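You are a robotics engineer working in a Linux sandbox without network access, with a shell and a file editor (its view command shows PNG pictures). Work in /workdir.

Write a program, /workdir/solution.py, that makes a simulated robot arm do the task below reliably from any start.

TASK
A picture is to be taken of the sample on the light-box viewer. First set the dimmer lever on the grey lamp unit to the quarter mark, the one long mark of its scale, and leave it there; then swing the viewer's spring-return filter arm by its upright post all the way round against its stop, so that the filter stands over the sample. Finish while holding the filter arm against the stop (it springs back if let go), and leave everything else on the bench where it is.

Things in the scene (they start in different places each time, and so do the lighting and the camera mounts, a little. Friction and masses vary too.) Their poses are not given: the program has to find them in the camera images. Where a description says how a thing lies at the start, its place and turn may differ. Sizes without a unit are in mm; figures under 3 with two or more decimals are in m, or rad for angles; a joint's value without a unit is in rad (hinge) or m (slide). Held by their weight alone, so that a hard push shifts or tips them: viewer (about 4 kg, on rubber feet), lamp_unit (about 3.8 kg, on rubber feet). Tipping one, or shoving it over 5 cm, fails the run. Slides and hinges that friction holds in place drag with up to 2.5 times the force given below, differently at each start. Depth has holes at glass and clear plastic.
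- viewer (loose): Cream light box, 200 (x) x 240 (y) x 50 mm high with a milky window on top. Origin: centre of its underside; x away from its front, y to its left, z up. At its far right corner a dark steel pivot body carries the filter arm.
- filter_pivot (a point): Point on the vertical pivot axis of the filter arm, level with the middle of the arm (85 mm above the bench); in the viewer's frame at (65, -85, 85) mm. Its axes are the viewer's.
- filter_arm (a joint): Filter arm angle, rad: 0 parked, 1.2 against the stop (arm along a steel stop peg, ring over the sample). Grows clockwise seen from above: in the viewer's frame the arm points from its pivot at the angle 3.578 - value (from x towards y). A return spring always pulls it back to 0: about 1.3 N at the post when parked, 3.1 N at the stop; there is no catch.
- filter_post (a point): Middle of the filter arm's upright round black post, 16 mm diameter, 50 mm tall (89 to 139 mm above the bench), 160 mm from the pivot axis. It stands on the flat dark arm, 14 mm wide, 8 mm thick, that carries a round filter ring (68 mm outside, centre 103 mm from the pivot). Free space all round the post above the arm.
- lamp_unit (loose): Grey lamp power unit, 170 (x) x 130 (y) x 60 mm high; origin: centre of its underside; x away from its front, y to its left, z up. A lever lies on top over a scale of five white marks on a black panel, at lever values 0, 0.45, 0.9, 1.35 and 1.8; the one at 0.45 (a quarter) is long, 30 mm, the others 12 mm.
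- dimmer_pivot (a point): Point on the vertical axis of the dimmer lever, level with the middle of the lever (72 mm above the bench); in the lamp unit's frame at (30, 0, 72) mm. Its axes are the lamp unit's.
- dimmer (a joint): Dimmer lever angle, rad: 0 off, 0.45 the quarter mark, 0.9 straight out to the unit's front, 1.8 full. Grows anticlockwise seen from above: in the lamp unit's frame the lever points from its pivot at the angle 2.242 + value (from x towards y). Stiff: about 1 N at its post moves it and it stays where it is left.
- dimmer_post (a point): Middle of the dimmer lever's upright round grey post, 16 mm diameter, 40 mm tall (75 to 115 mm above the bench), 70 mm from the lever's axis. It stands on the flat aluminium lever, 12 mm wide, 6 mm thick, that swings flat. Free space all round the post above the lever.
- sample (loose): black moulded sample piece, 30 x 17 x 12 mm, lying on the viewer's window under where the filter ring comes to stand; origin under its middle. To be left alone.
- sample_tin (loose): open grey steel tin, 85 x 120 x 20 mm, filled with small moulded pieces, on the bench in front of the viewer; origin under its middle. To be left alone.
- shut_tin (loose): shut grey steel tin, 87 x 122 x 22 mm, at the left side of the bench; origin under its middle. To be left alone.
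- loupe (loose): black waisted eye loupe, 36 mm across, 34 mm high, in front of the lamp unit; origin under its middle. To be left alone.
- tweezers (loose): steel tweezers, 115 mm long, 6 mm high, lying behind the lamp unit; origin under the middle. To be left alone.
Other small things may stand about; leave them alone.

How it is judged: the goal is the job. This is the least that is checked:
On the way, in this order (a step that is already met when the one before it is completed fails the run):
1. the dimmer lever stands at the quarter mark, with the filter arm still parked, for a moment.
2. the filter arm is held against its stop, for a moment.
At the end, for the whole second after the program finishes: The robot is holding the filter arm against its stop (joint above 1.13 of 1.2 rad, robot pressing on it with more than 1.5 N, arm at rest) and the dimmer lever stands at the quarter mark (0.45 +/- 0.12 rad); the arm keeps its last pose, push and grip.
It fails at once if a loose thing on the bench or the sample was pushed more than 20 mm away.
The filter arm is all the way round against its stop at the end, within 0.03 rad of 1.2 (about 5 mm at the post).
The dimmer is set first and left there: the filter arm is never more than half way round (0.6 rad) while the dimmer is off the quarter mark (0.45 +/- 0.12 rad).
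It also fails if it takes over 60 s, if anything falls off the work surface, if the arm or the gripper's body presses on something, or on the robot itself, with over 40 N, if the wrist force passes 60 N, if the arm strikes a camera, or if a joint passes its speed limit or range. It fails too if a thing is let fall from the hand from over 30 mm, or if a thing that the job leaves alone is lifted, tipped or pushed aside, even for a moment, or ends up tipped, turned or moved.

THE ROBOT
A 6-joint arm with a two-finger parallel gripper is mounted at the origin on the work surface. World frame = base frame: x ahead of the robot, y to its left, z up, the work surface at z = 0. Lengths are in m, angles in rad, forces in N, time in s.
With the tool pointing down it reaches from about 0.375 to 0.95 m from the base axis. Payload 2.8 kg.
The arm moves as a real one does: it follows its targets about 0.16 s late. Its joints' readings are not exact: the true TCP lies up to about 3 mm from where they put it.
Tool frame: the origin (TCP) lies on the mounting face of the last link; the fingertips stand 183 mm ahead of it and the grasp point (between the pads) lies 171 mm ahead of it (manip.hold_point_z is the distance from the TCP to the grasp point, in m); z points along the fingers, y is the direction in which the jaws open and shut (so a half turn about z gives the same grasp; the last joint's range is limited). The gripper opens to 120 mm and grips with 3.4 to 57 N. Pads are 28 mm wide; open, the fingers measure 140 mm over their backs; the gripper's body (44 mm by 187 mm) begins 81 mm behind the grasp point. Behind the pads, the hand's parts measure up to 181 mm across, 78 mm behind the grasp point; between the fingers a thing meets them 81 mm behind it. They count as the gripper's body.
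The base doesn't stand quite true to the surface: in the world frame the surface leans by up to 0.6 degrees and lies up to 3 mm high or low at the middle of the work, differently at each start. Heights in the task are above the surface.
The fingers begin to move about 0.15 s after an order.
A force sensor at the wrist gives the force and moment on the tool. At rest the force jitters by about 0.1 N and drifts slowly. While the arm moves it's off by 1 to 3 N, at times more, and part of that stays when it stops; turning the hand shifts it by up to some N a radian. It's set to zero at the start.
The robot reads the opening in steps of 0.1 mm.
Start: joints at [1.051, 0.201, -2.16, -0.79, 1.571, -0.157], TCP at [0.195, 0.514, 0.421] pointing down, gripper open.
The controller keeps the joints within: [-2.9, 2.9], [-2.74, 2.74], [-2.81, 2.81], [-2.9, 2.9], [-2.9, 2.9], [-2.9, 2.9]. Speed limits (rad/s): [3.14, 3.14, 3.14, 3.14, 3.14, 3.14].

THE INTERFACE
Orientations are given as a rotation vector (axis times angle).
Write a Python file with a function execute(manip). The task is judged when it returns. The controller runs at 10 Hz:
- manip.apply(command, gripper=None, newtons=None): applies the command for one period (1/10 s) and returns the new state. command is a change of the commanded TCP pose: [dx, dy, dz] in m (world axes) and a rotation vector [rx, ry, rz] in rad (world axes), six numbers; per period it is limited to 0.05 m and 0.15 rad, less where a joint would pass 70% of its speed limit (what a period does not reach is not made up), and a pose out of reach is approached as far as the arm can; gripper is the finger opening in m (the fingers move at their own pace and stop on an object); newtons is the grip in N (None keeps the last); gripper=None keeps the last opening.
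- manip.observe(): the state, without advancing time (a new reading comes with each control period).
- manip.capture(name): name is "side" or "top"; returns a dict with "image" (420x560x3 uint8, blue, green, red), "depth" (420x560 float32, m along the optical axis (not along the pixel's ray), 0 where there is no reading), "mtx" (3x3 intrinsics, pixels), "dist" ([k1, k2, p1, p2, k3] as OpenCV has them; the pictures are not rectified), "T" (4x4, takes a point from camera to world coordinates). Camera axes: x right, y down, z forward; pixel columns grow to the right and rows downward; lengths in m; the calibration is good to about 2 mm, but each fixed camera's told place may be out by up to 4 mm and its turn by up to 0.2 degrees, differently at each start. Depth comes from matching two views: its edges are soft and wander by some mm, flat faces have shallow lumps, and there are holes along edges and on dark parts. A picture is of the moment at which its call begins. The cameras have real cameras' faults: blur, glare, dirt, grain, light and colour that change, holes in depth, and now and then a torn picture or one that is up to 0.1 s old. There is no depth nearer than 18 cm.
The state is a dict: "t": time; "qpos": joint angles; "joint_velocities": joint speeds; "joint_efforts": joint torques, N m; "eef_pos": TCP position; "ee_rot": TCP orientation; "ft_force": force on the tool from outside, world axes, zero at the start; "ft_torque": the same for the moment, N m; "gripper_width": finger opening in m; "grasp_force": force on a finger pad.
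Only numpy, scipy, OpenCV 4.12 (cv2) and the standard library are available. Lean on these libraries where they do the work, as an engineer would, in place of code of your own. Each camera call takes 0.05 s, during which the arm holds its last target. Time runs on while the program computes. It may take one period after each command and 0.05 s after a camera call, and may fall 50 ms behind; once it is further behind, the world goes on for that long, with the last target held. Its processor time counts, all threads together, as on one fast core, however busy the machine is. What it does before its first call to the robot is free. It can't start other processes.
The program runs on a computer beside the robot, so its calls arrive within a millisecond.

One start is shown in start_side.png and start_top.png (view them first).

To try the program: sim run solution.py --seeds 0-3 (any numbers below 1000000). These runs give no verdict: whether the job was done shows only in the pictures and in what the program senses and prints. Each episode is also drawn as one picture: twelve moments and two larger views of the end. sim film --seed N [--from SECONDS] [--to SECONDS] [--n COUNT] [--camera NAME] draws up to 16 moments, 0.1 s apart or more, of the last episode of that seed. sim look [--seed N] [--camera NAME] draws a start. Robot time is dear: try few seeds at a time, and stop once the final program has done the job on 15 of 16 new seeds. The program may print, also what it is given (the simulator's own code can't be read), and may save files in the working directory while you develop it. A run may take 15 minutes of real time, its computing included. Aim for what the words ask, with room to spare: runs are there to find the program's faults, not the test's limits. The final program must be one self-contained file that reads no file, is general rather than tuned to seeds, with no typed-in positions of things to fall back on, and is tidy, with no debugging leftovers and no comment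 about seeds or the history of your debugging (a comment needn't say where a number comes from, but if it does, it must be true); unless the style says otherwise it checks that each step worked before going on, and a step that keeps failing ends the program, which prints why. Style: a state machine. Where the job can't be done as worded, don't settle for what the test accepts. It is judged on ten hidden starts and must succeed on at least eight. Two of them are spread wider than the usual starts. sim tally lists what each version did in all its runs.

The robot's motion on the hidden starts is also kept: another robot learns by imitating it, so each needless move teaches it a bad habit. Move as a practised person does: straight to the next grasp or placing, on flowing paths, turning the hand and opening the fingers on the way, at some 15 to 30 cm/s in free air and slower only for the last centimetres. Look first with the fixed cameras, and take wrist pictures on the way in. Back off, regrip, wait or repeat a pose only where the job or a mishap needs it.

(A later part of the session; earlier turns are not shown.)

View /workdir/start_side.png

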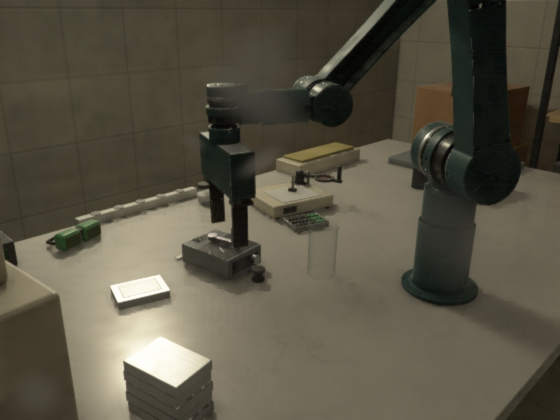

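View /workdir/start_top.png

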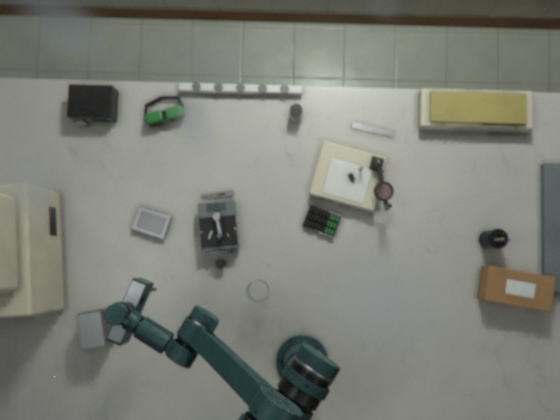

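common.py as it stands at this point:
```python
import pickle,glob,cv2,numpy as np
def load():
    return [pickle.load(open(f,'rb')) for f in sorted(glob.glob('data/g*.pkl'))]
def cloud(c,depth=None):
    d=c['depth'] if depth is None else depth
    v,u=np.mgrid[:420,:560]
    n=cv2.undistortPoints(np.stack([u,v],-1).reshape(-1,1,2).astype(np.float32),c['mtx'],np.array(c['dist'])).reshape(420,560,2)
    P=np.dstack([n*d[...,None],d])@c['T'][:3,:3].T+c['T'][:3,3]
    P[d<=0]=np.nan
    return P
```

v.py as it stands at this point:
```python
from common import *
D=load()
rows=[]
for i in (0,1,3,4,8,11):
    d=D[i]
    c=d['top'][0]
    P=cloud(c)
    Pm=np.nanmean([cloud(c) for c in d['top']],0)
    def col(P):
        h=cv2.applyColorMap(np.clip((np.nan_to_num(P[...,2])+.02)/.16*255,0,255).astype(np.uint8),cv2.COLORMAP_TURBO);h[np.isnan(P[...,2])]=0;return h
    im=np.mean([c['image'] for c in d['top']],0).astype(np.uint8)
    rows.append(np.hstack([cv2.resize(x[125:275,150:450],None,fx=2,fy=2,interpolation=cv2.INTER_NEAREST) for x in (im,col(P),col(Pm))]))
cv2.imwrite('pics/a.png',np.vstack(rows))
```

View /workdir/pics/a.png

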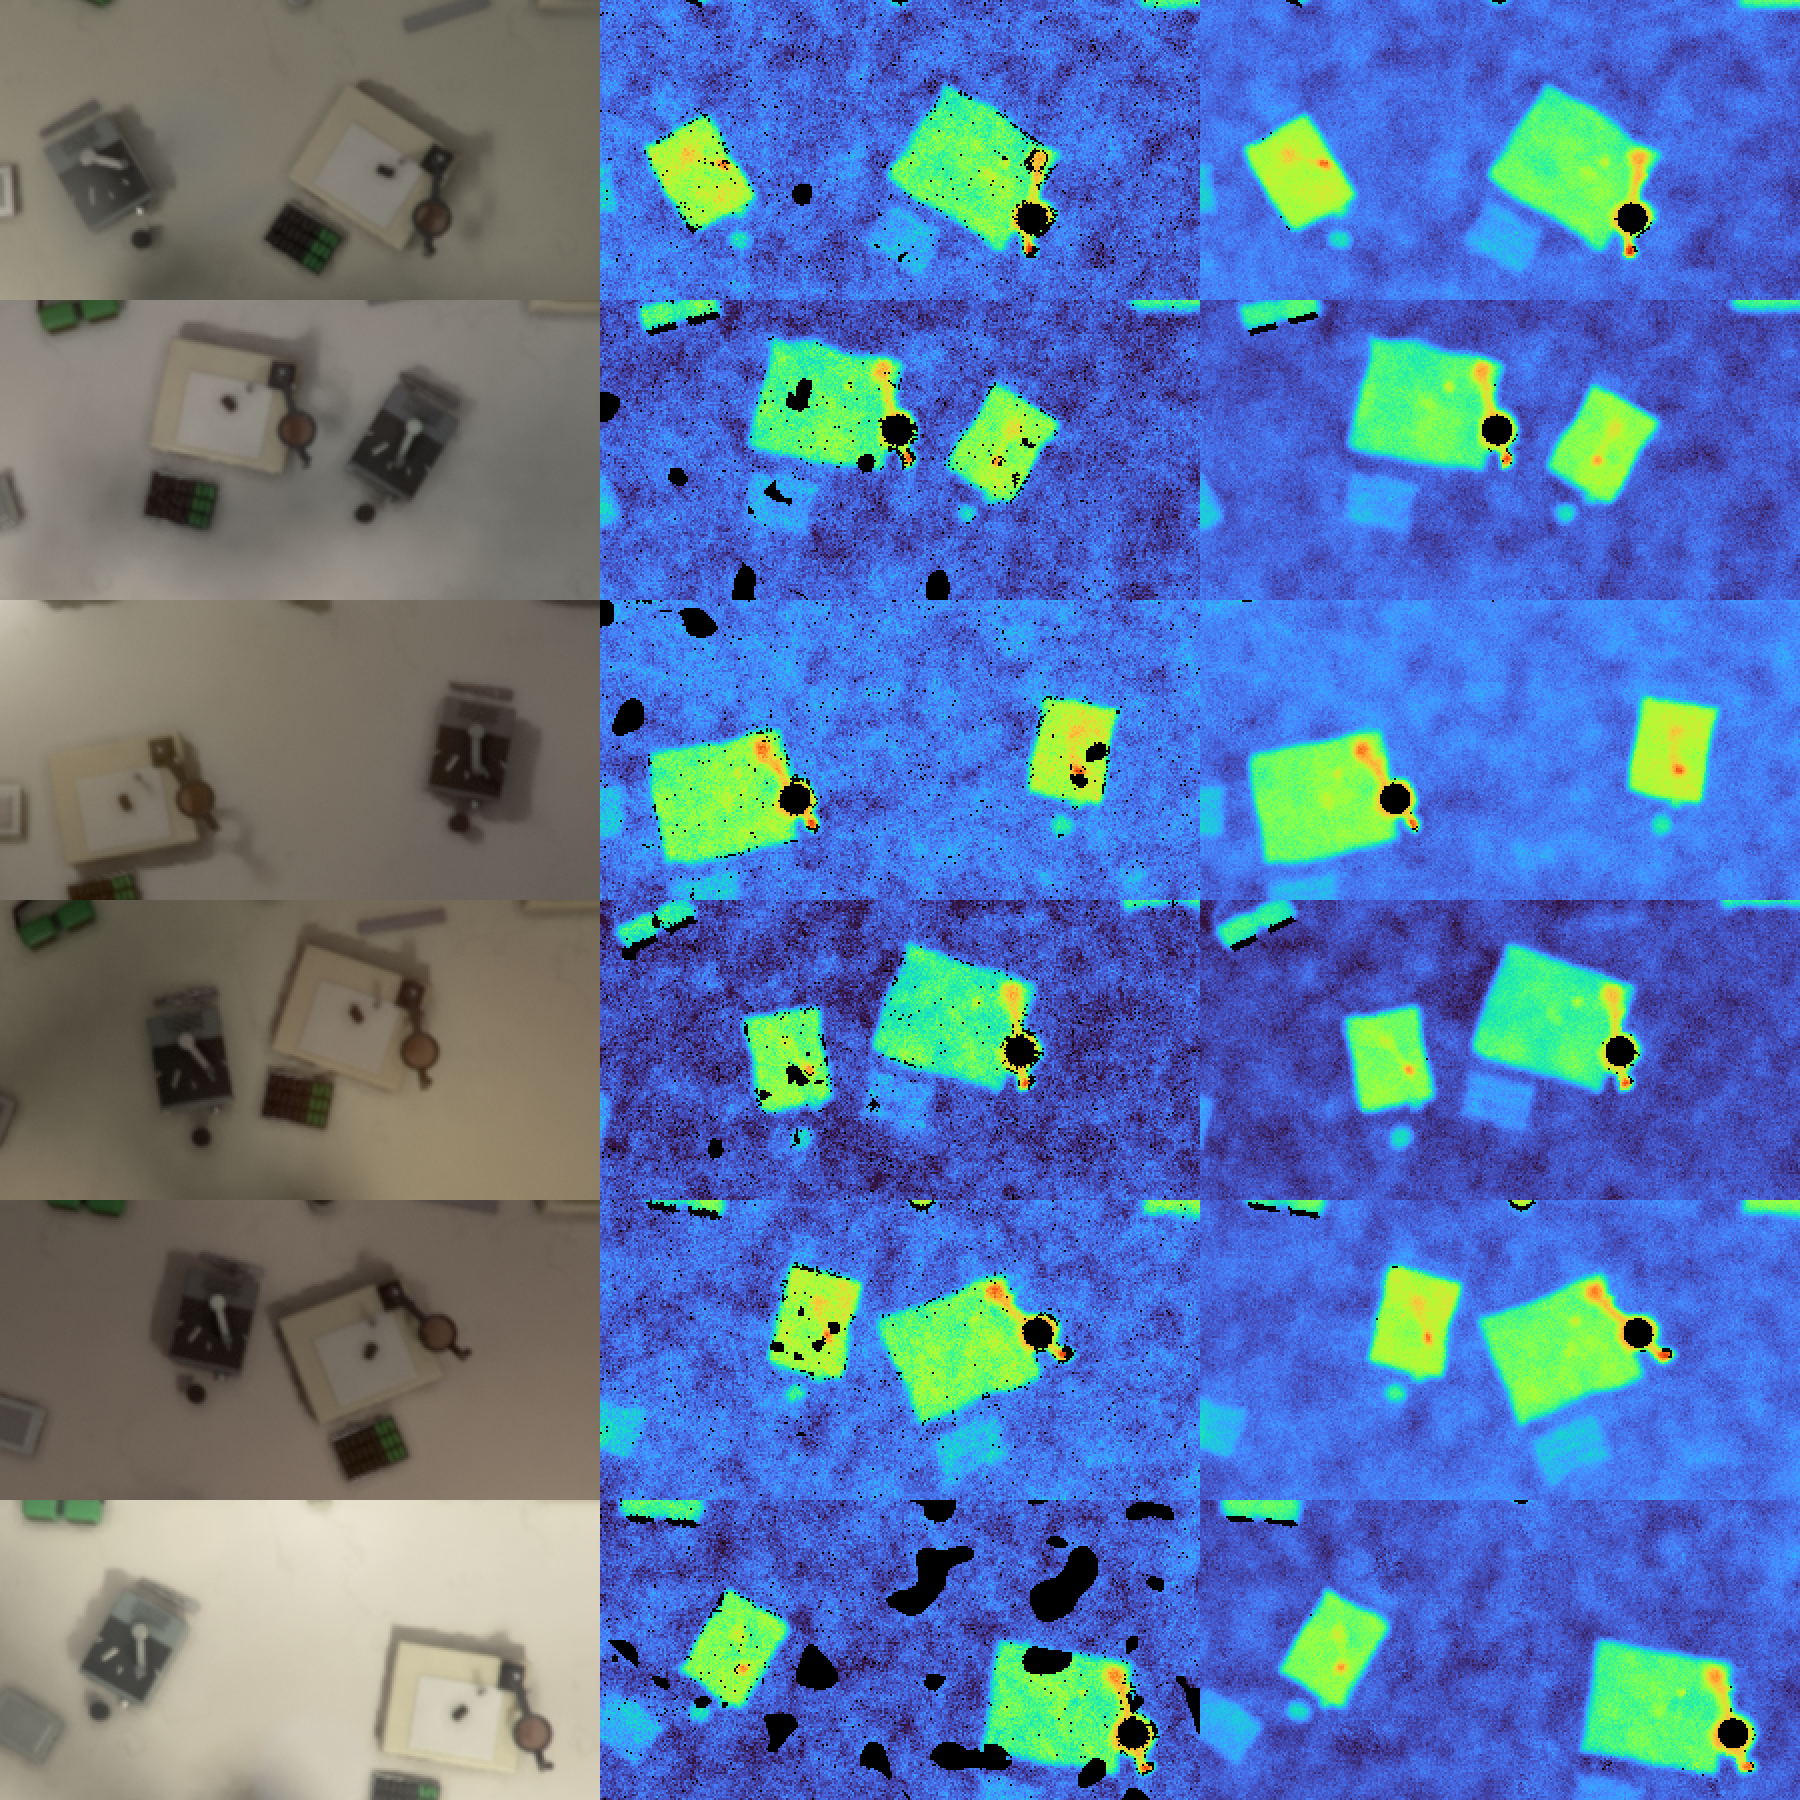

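```bash
cd /workdir; cat >> common.py <<'E'
def proj(c,P):
    T=c['T'];Q=(P-T[:3,3])@T[:3,:3]
    n=Q[...,:2]/Q[...,2:]
    k=c['dist'];r2=(n**2).sum(-1,keepdims=True)
    n=n*(1+k[0]*r2+k[1]*r2**2)
    return (n*[c['mtx'][0,0],c['mtx'][1,1]]+c['mtx'][:2,2]).astype(np.float32)
def ortho(c,img,x,y,a,z,hx,hy,res=0.0005):
    X,Y=np.meshgrid(np.arange(hx,-hx,-res),np.arange(hy,-hy,-res),indexing='ij')
    P=np.dstack([x+np.cos(a)*X-np.sin(a)*Y,y+np.sin(a)*X+np.cos(a)*Y,np.full_like(X,z)])
    return cv2.remap(img,proj(c,P),None,cv2.INTER_CUBIC)
E
cat > v.py <<'E'
from common import *
D=load()
L=[];V=[];H=[]
for i,d in enumerate(D):
    c=d['top'][0]
    P=np.nanmean([cloud(c) for c in d['top']],0)
    im=np.mean([c['image'] for c in d['top']],0).astype(np.float32)
    x,y,z=P.transpose(2,0,1)
    w=(x>.3)&(x<.95)&(abs(y)<.55)
    m=w&(abs(z)<.02)
    for _ in range(3):
        k=np.linalg.lstsq(np.c_[x[m],y[m],np.ones(m.sum())],z[m],rcond=None)[0]
        h=z-k[0]*x-k[1]*y-k[2]; m=w&(abs(h)<.006)
    print(i,k.round(4),c['dist'],c['mtx'][0,0],c['T'][:3,3].round(3))
    b=(w&(h>.035)&(h<.075)).astype(np.uint8)
    b=cv2.morphologyEx(b,cv2.MORPH_OPEN,np.ones((7,7)))
    n,lab,st,_=cv2.connectedComponentsWithStats(b)
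    for j in range(1,n):
        if st[j,4]<1000: continue
        r=cv2.minAreaRect(P[lab==j][:,:2].astype(np.float32))
        a=(np.radians(r[2])+np.pi/4)%(np.pi/2)-np.pi/4
        zz=np.median(z[lab==j])
        print('   ',np.round(r[0],3),np.round(r[1],3),round(a,2),np.median(h[lab==j]).round(4))
        big=st[j,4]>2600
        o=ortho(c,im,*r[0],a,zz,*((.16,.2,.001) if big else (.11,.1,.0005)))
        o=np.clip(o/np.percentile(o,99)*255,0,255).astype(np.uint8)
        (V if big else L).append(o)
    e=d['s']['eef_pos']
    o=ortho(c,im,e[0],e[1],0,.5,.15,.15,.001); hh=ortho(c,np.nan_to_num(z).astype(np.float32),e[0],e[1],0,.5,.15,.15,.001)
    H.append(np.hstack([np.clip(o*1.5,0,255).astype(np.uint8),cv2.applyColorMap(np.clip((hh-.25)/.35*255,0,255).astype(np.uint8),cv2.COLORMAP_TURBO)]))
for n,A,w in (('L',L,4),('V',V,4),('H',H,3)):
    cv2.imwrite(f'pics/{n}.png',np.vstack([np.hstack(A[i:i+w]) for i in range(0,12,w)]))
E
python3 v.py 2>/dev/null
```

View /workdir/pics/L.png

View /workdir/pics/V.png

View /workdir/pics/H.png

```text
0 [-0.0023  0.0048  0.0016] [-0.0007  0.      0.      0.      0.    ] 532.4666666666667 [0.351 0.064 1.907]
    [ 0.897 -0.476] [0.107 0.146] 0.01 0.064
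    [ 0.553 -0.106] [0.235 0.204] -0.53 0.0488
    [0.526 0.375] [0.187 0.132] 0.55 0.0608
1 [-0.0081  0.0026  0.0016] [-0.0007  0.      0.      0.      0.    ] 532.4666666666667 [0.369 0.095 1.888]
    [ 0.897 -0.472] [0.104 0.158] 0.01 0.0617
    [0.661 0.146] [0.234 0.199] -0.19 0.0491
    [ 0.594 -0.16 ] [0.133 0.184] -0.52 0.0592
2 [ 0.0013  0.0078 -0.0011] [-0.0007  0.      0.      0.      0.    ] 532.4666666666667 [0.346 0.053 1.885]
    [ 0.896 -0.474] [0.153 0.107] -0.02 0.0636
    [ 0.583 -0.268] [0.236 0.203] -0.71 0.0483
    [0.503 0.327] [0.141 0.177] -0.16 0.0614
3 [0.0069 0.0004 0.0009] [-0.0007  0.      0.      0.      0.    ] 532.4666666666667 [0.359 0.057 1.916]
    [ 0.896 -0.476] [0.147 0.105] -0.01 0.0638
    [ 0.56  -0.283] [0.131 0.175] -0.16 0.0601
    [0.466 0.33 ] [0.198 0.234] 0.22 0.0485
4 [-0.0042 -0.0008 -0.0048] [-0.0007  0.      0.      0.      0.    ] 532.4666666666667 [0.38  0.069 1.916]
    [ 0.898 -0.474] [0.152 0.104] -0.02 0.0621
    [ 0.647 -0.082] [0.236 0.205] -0.37 0.0494
    [0.584 0.209] [0.169 0.132] 0.16 0.0596
5 [ 0.0001  0.0084 -0.0112] [-0.0007  0.      0.      0.      0.    ] 532.4666666666667 [0.356 0.057 1.918]
    [ 0.898 -0.479] [0.141 0.104] -0.0 0.0633
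    [ 0.626 -0.192] [0.135 0.179] -0.27 0.0589
    [0.536 0.354] [0.235 0.197] -0.01 0.0493
6 [-0.0078 -0.0003  0.0123] [-0.0007  0.      0.      0.      0.    ] 532.4666666666667 [0.362 0.075 1.888]
    [ 0.897 -0.475] [0.104 0.149] 0.0 0.0656
    [ 0.546 -0.111] [0.236 0.198] -0.02 0.0493
    [0.529 0.312] [0.178 0.132] 0.25 0.0597
7 [ 0.0052  0.009  -0.0044] [-0.0007  0.      0.      0.      0.    ] 532.4666666666667 [0.329 0.059 1.896]
    [ 0.899 -0.476] [0.103 0.146] 0.02 0.0645
    [0.49  0.303] [0.232 0.198] -0.04 0.0486
    [ 0.511 -0.145] [0.134 0.176] -0.03 0.058
8 [-0.0065 -0.0019  0.0054] [-0.0007  0.      0.      0.      0.    ] 532.4666666666667 [0.359 0.091 1.92 ]
    [ 0.894 -0.477] [0.145 0.11 ] -0.0 0.0642
    [0.624 0.182] [0.132 0.185] -0.17 0.0611
    [ 0.584 -0.081] [0.199 0.235] 0.4 0.0499
9 [-0.0075 -0.0032 -0.0013] [-0.0007  0.      0.      0.      0.    ] 532.4666666666667 [0.378 0.075 1.903]
    [ 0.898 -0.475] [0.103 0.148] 0.01 0.0634
    [ 0.571 -0.134] [0.17  0.132] 0.01 0.0598
    [0.505 0.227] [0.199 0.239] 0.4 0.0478
10 [-0.0101  0.0067  0.0018] [-0.0007  0.      0.      0.      0.    ] 532.4666666666667 [0.361 0.061 1.91 ]
    [ 0.896 -0.474] [0.151 0.108] -0.0 0.0624
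    [0.618 0.189] [0.179 0.132] 0.21 0.0601
    [ 0.55  -0.254] [0.238 0.201] -0.21 0.0481
11 [ 0.0009 -0.0017 -0.0039] [-0.0007  0.      0.      0.      0.    ] 532.4666666666667 [0.357 0.082 1.918]
    [0.558 0.338] [0.132 0.185] -0.54 0.0572
    [ 0.451 -0.235] [0.237 0.196] -0.17 0.0496
```

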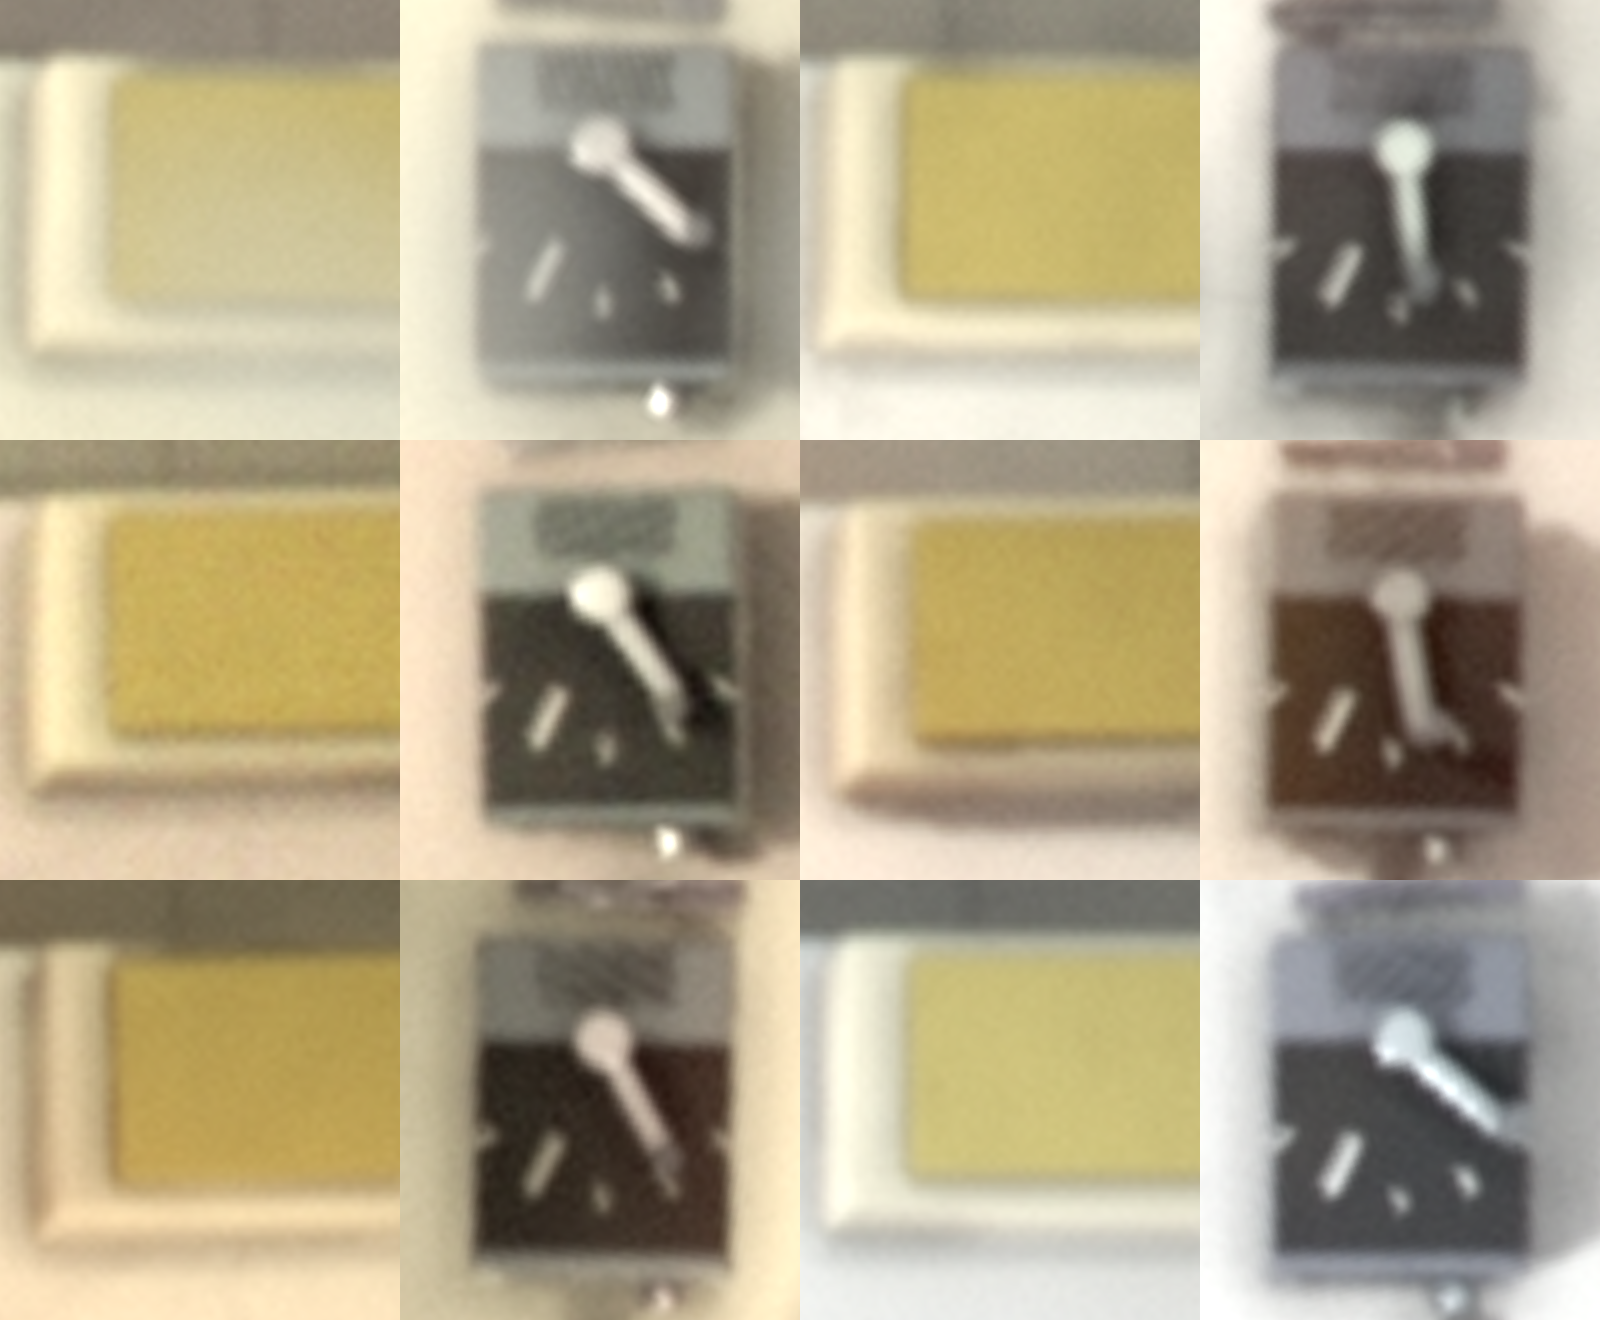

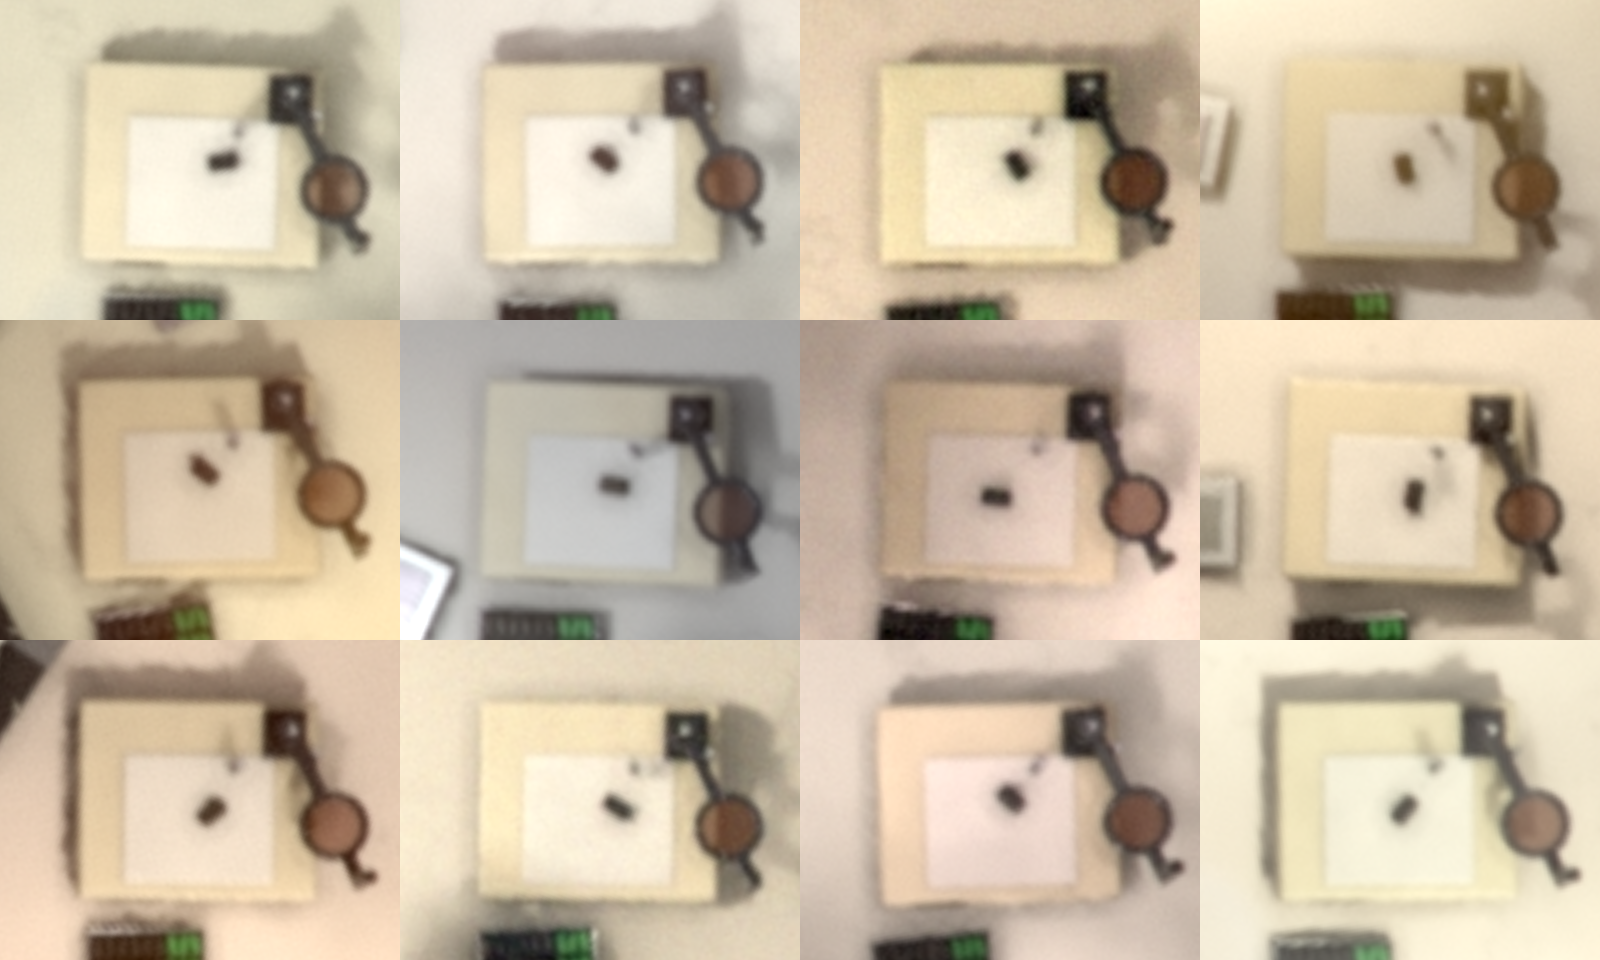

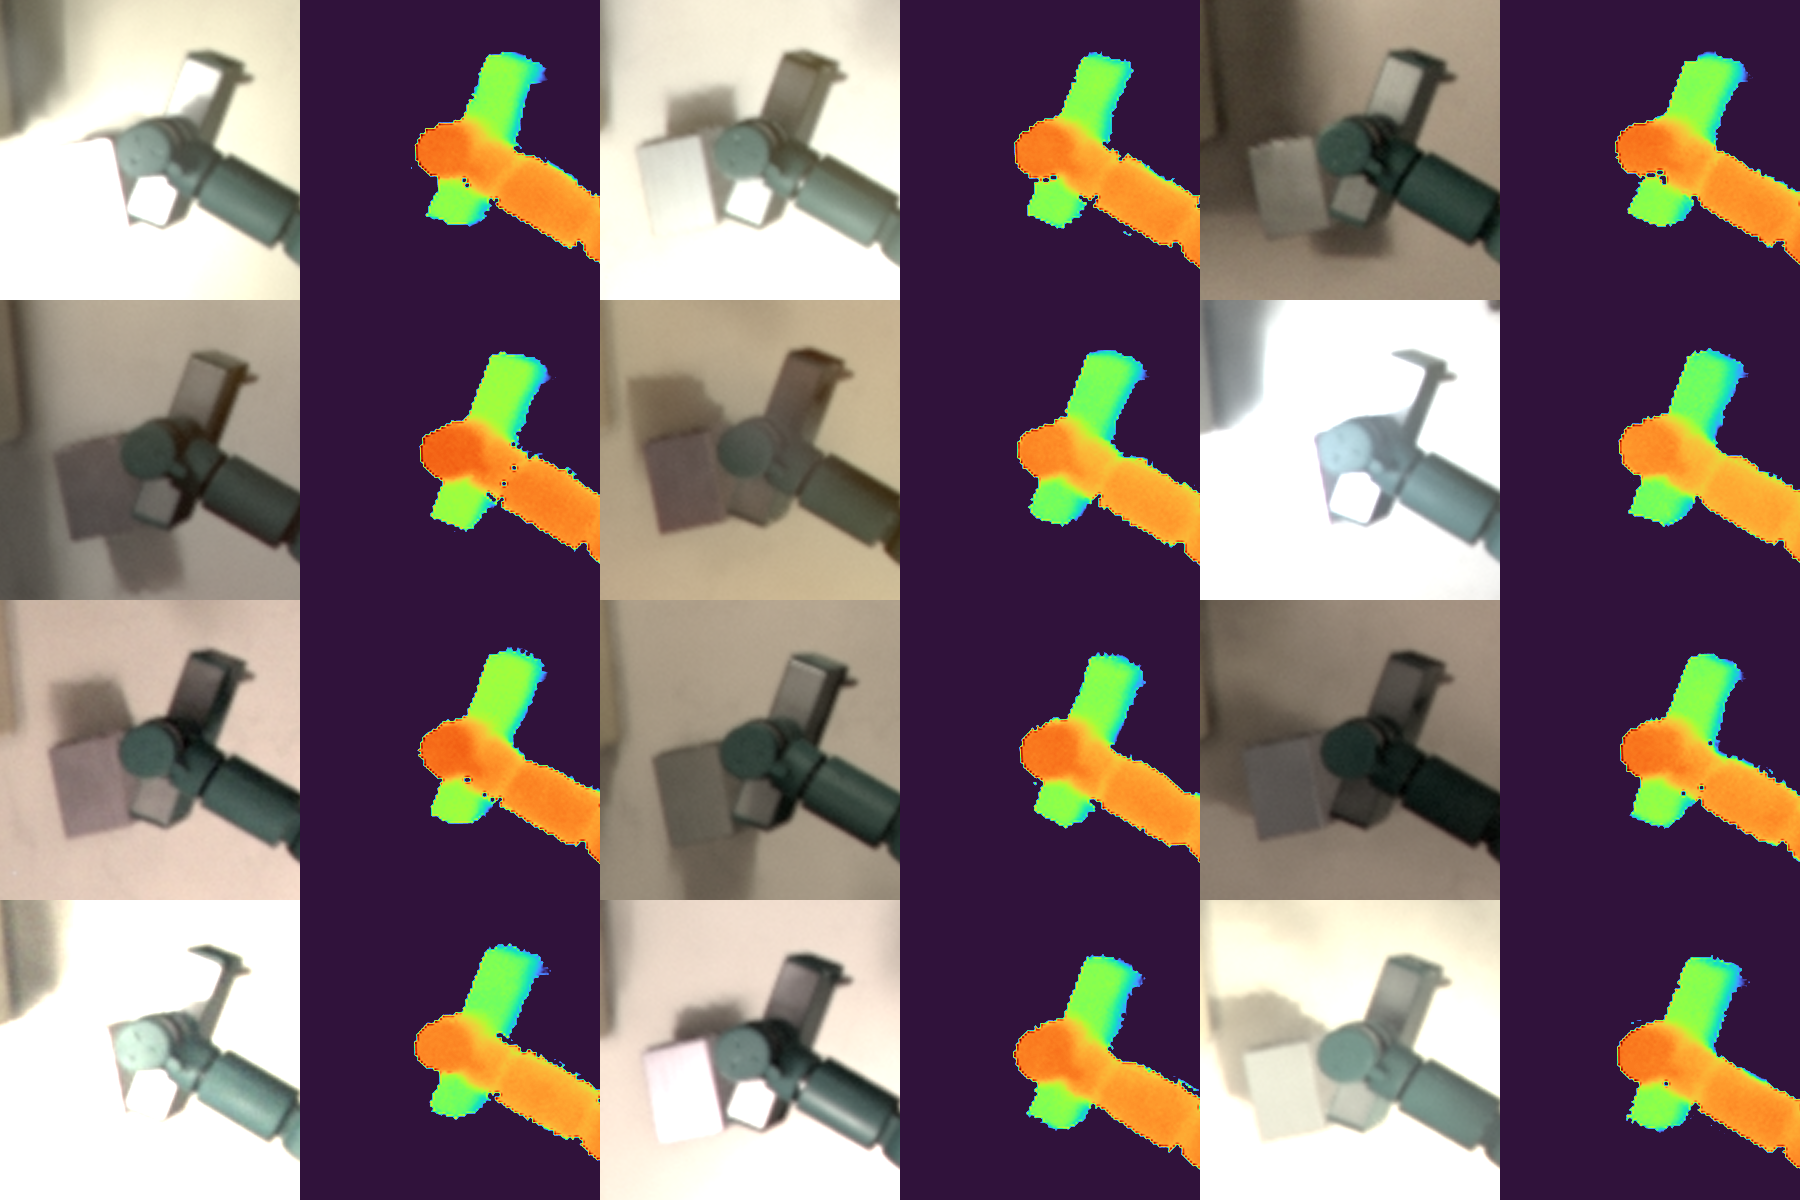

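```bash
cd /workdir; cat > v.py <<'E'
from common import *
from scipy.optimize import least_squares
from scipy.special import ndtr
import warnings; warnings.simplefilter('ignore')
D=load()
acc={'L':[],'V':[]};poses=[]
for i,d in enumerate(D):
    c=d['top'][0]
    P=np.nanmean([cloud(c) for c in d['top']],0)
    im=np.mean([c['image'] for c in d['top']],0).astype(np.float32)
    x,y,z=P.transpose(2,0,1)
    w=(x>.3)&(x<.85)&(abs(y)<.55)
    m=w&(abs(z)<.02)
    for _ in range(3):
        k=np.linalg.lstsq(np.c_[x[m]-.55,y[m],np.ones(m.sum())],z[m],rcond=None)[0]
        h=z-k[0]*(x-.55)-k[1]*y-k[2]; m=w&(abs(h)<.006)
    C=c['T'][:3,3]
    R=cloud(c,np.ones((420,560)))-C
    b=(w&(h>.035)&(h<.075)).astype(np.uint8)
    b=cv2.morphologyEx(b,cv2.MORPH_OPEN,np.ones((7,7)))
    n,lab,st,_=cv2.connectedComponentsWithStats(b)
    for j in range(1,n):
        if st[j,4]<1400: continue
        r=cv2.minAreaRect(P[lab==j][:,:2].astype(np.float32))
        a=(np.radians(r[2])+np.pi/4)%(np.pi/2)-np.pi/4
        big=st[j,4]>2600
        hx,hy,H=(.1,.12,.05) if big else (.085,.065,.06)
        zz=H+k[0]*(r[0][0]-.55)+k[1]*r[0][1]
        Q=(C+R*((zz-C[2])/R[...,2:]))[...,:2]
        s=(np.linalg.norm(Q-r[0],axis=-1)<.19)&np.isfinite(h)
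        q=Q[s];hh=h[s]
        def f(p):
            u=(q-p[:2])@np.array([[np.cos(p[2]),-np.sin(p[2])],[np.sin(p[2]),np.cos(p[2])]])
            return (H*ndtr((hx+p[3]-abs(u[:,0]))/.005)*ndtr((hy+p[3]-abs(u[:,1]))/.005)-hh)
        p=least_squares(f,[*r[0],a,0],loss='cauchy',f_scale=.008).x
        print(i,big,p.round(4))
        o=ortho(c,im,*p[:3],zz,*((.16,.2,.0005) if big else (.11,.1,.00025)))
        acc['V' if big else 'L'].append(o/np.percentile(o,95,axis=(0,1)))
for k,res,hx,hy in (('L',.00025,.11,.1),('V',.0005,.16,.2)):
    o=np.clip(np.mean(acc[k],0)*240,0,255).astype(np.uint8).copy()
    for t in np.arange(-.2,.201,.02):
        cv2.putText(o,'%d'%round(t*1000),(0,int((hx-t)/res)+4),0,.4,(0,0,255));cv2.putText(o,'%d'%round(t*1000),(int((hy-t)/res)-8,12),0,.4,(0,0,255))
        for t2 in np.arange(-.2,.201,.02): cv2.circle(o,(int((hy-t2)/res),int((hx-t)/res)),1,(0,0,255),-1)
    cv2.imwrite(f'pics/{k}.png',o)
E
python3 v.py
```

View /workdir/pics/L.png

View /workdir/pics/V.png

```text
0 True [ 0.5488 -0.1058 -0.5504 -0.0006]
0 False [5.298e-01 3.742e-01 5.660e-01 2.000e-04]
1 True [ 0.6583  0.1464 -0.1603 -0.0009]
1 False [ 5.935e-01 -1.597e-01 -5.300e-01  4.000e-04]
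2 True [ 5.784e-01 -2.674e-01 -7.210e-01  4.000e-04]
2 False [ 0.501   0.3214 -0.1509  0.0022]
3 False [ 5.589e-01 -2.808e-01 -1.595e-01  2.000e-04]
3 True [ 4.669e-01  3.259e-01  2.152e-01 -1.000e-04]
4 True [ 6.471e-01 -8.360e-02 -3.547e-01  2.000e-04]
4 False [ 5.807e-01  2.071e-01  1.549e-01 -5.000e-04]
5 False [ 0.6209 -0.1874 -0.2686  0.0015]
5 True [ 5.306e-01  3.492e-01 -4.790e-02 -4.000e-04]
6 True [ 0.5469 -0.1103 -0.0381  0.0011]
6 False [0.5277 0.3089 0.2771 0.0007]
7 True [ 0.4884  0.2985 -0.0768 -0.001 ]
7 False [ 0.5102 -0.1428 -0.0212  0.0015]
8 False [ 0.6233  0.18   -0.1941  0.0023]
8 True [ 0.5836 -0.0801  0.3967 -0.0009]
9 False [ 0.5739 -0.1299 -0.0497  0.    ]
9 True [ 0.504   0.2254  0.395  -0.0011]
10 False [0.6184 0.1872 0.2178 0.0007]
10 True [ 0.548  -0.2517 -0.199   0.0008]
11 False [ 0.5555  0.334  -0.5361 -0.0006]
11 True [ 0.4505 -0.2333 -0.1808 -0.0011]
```

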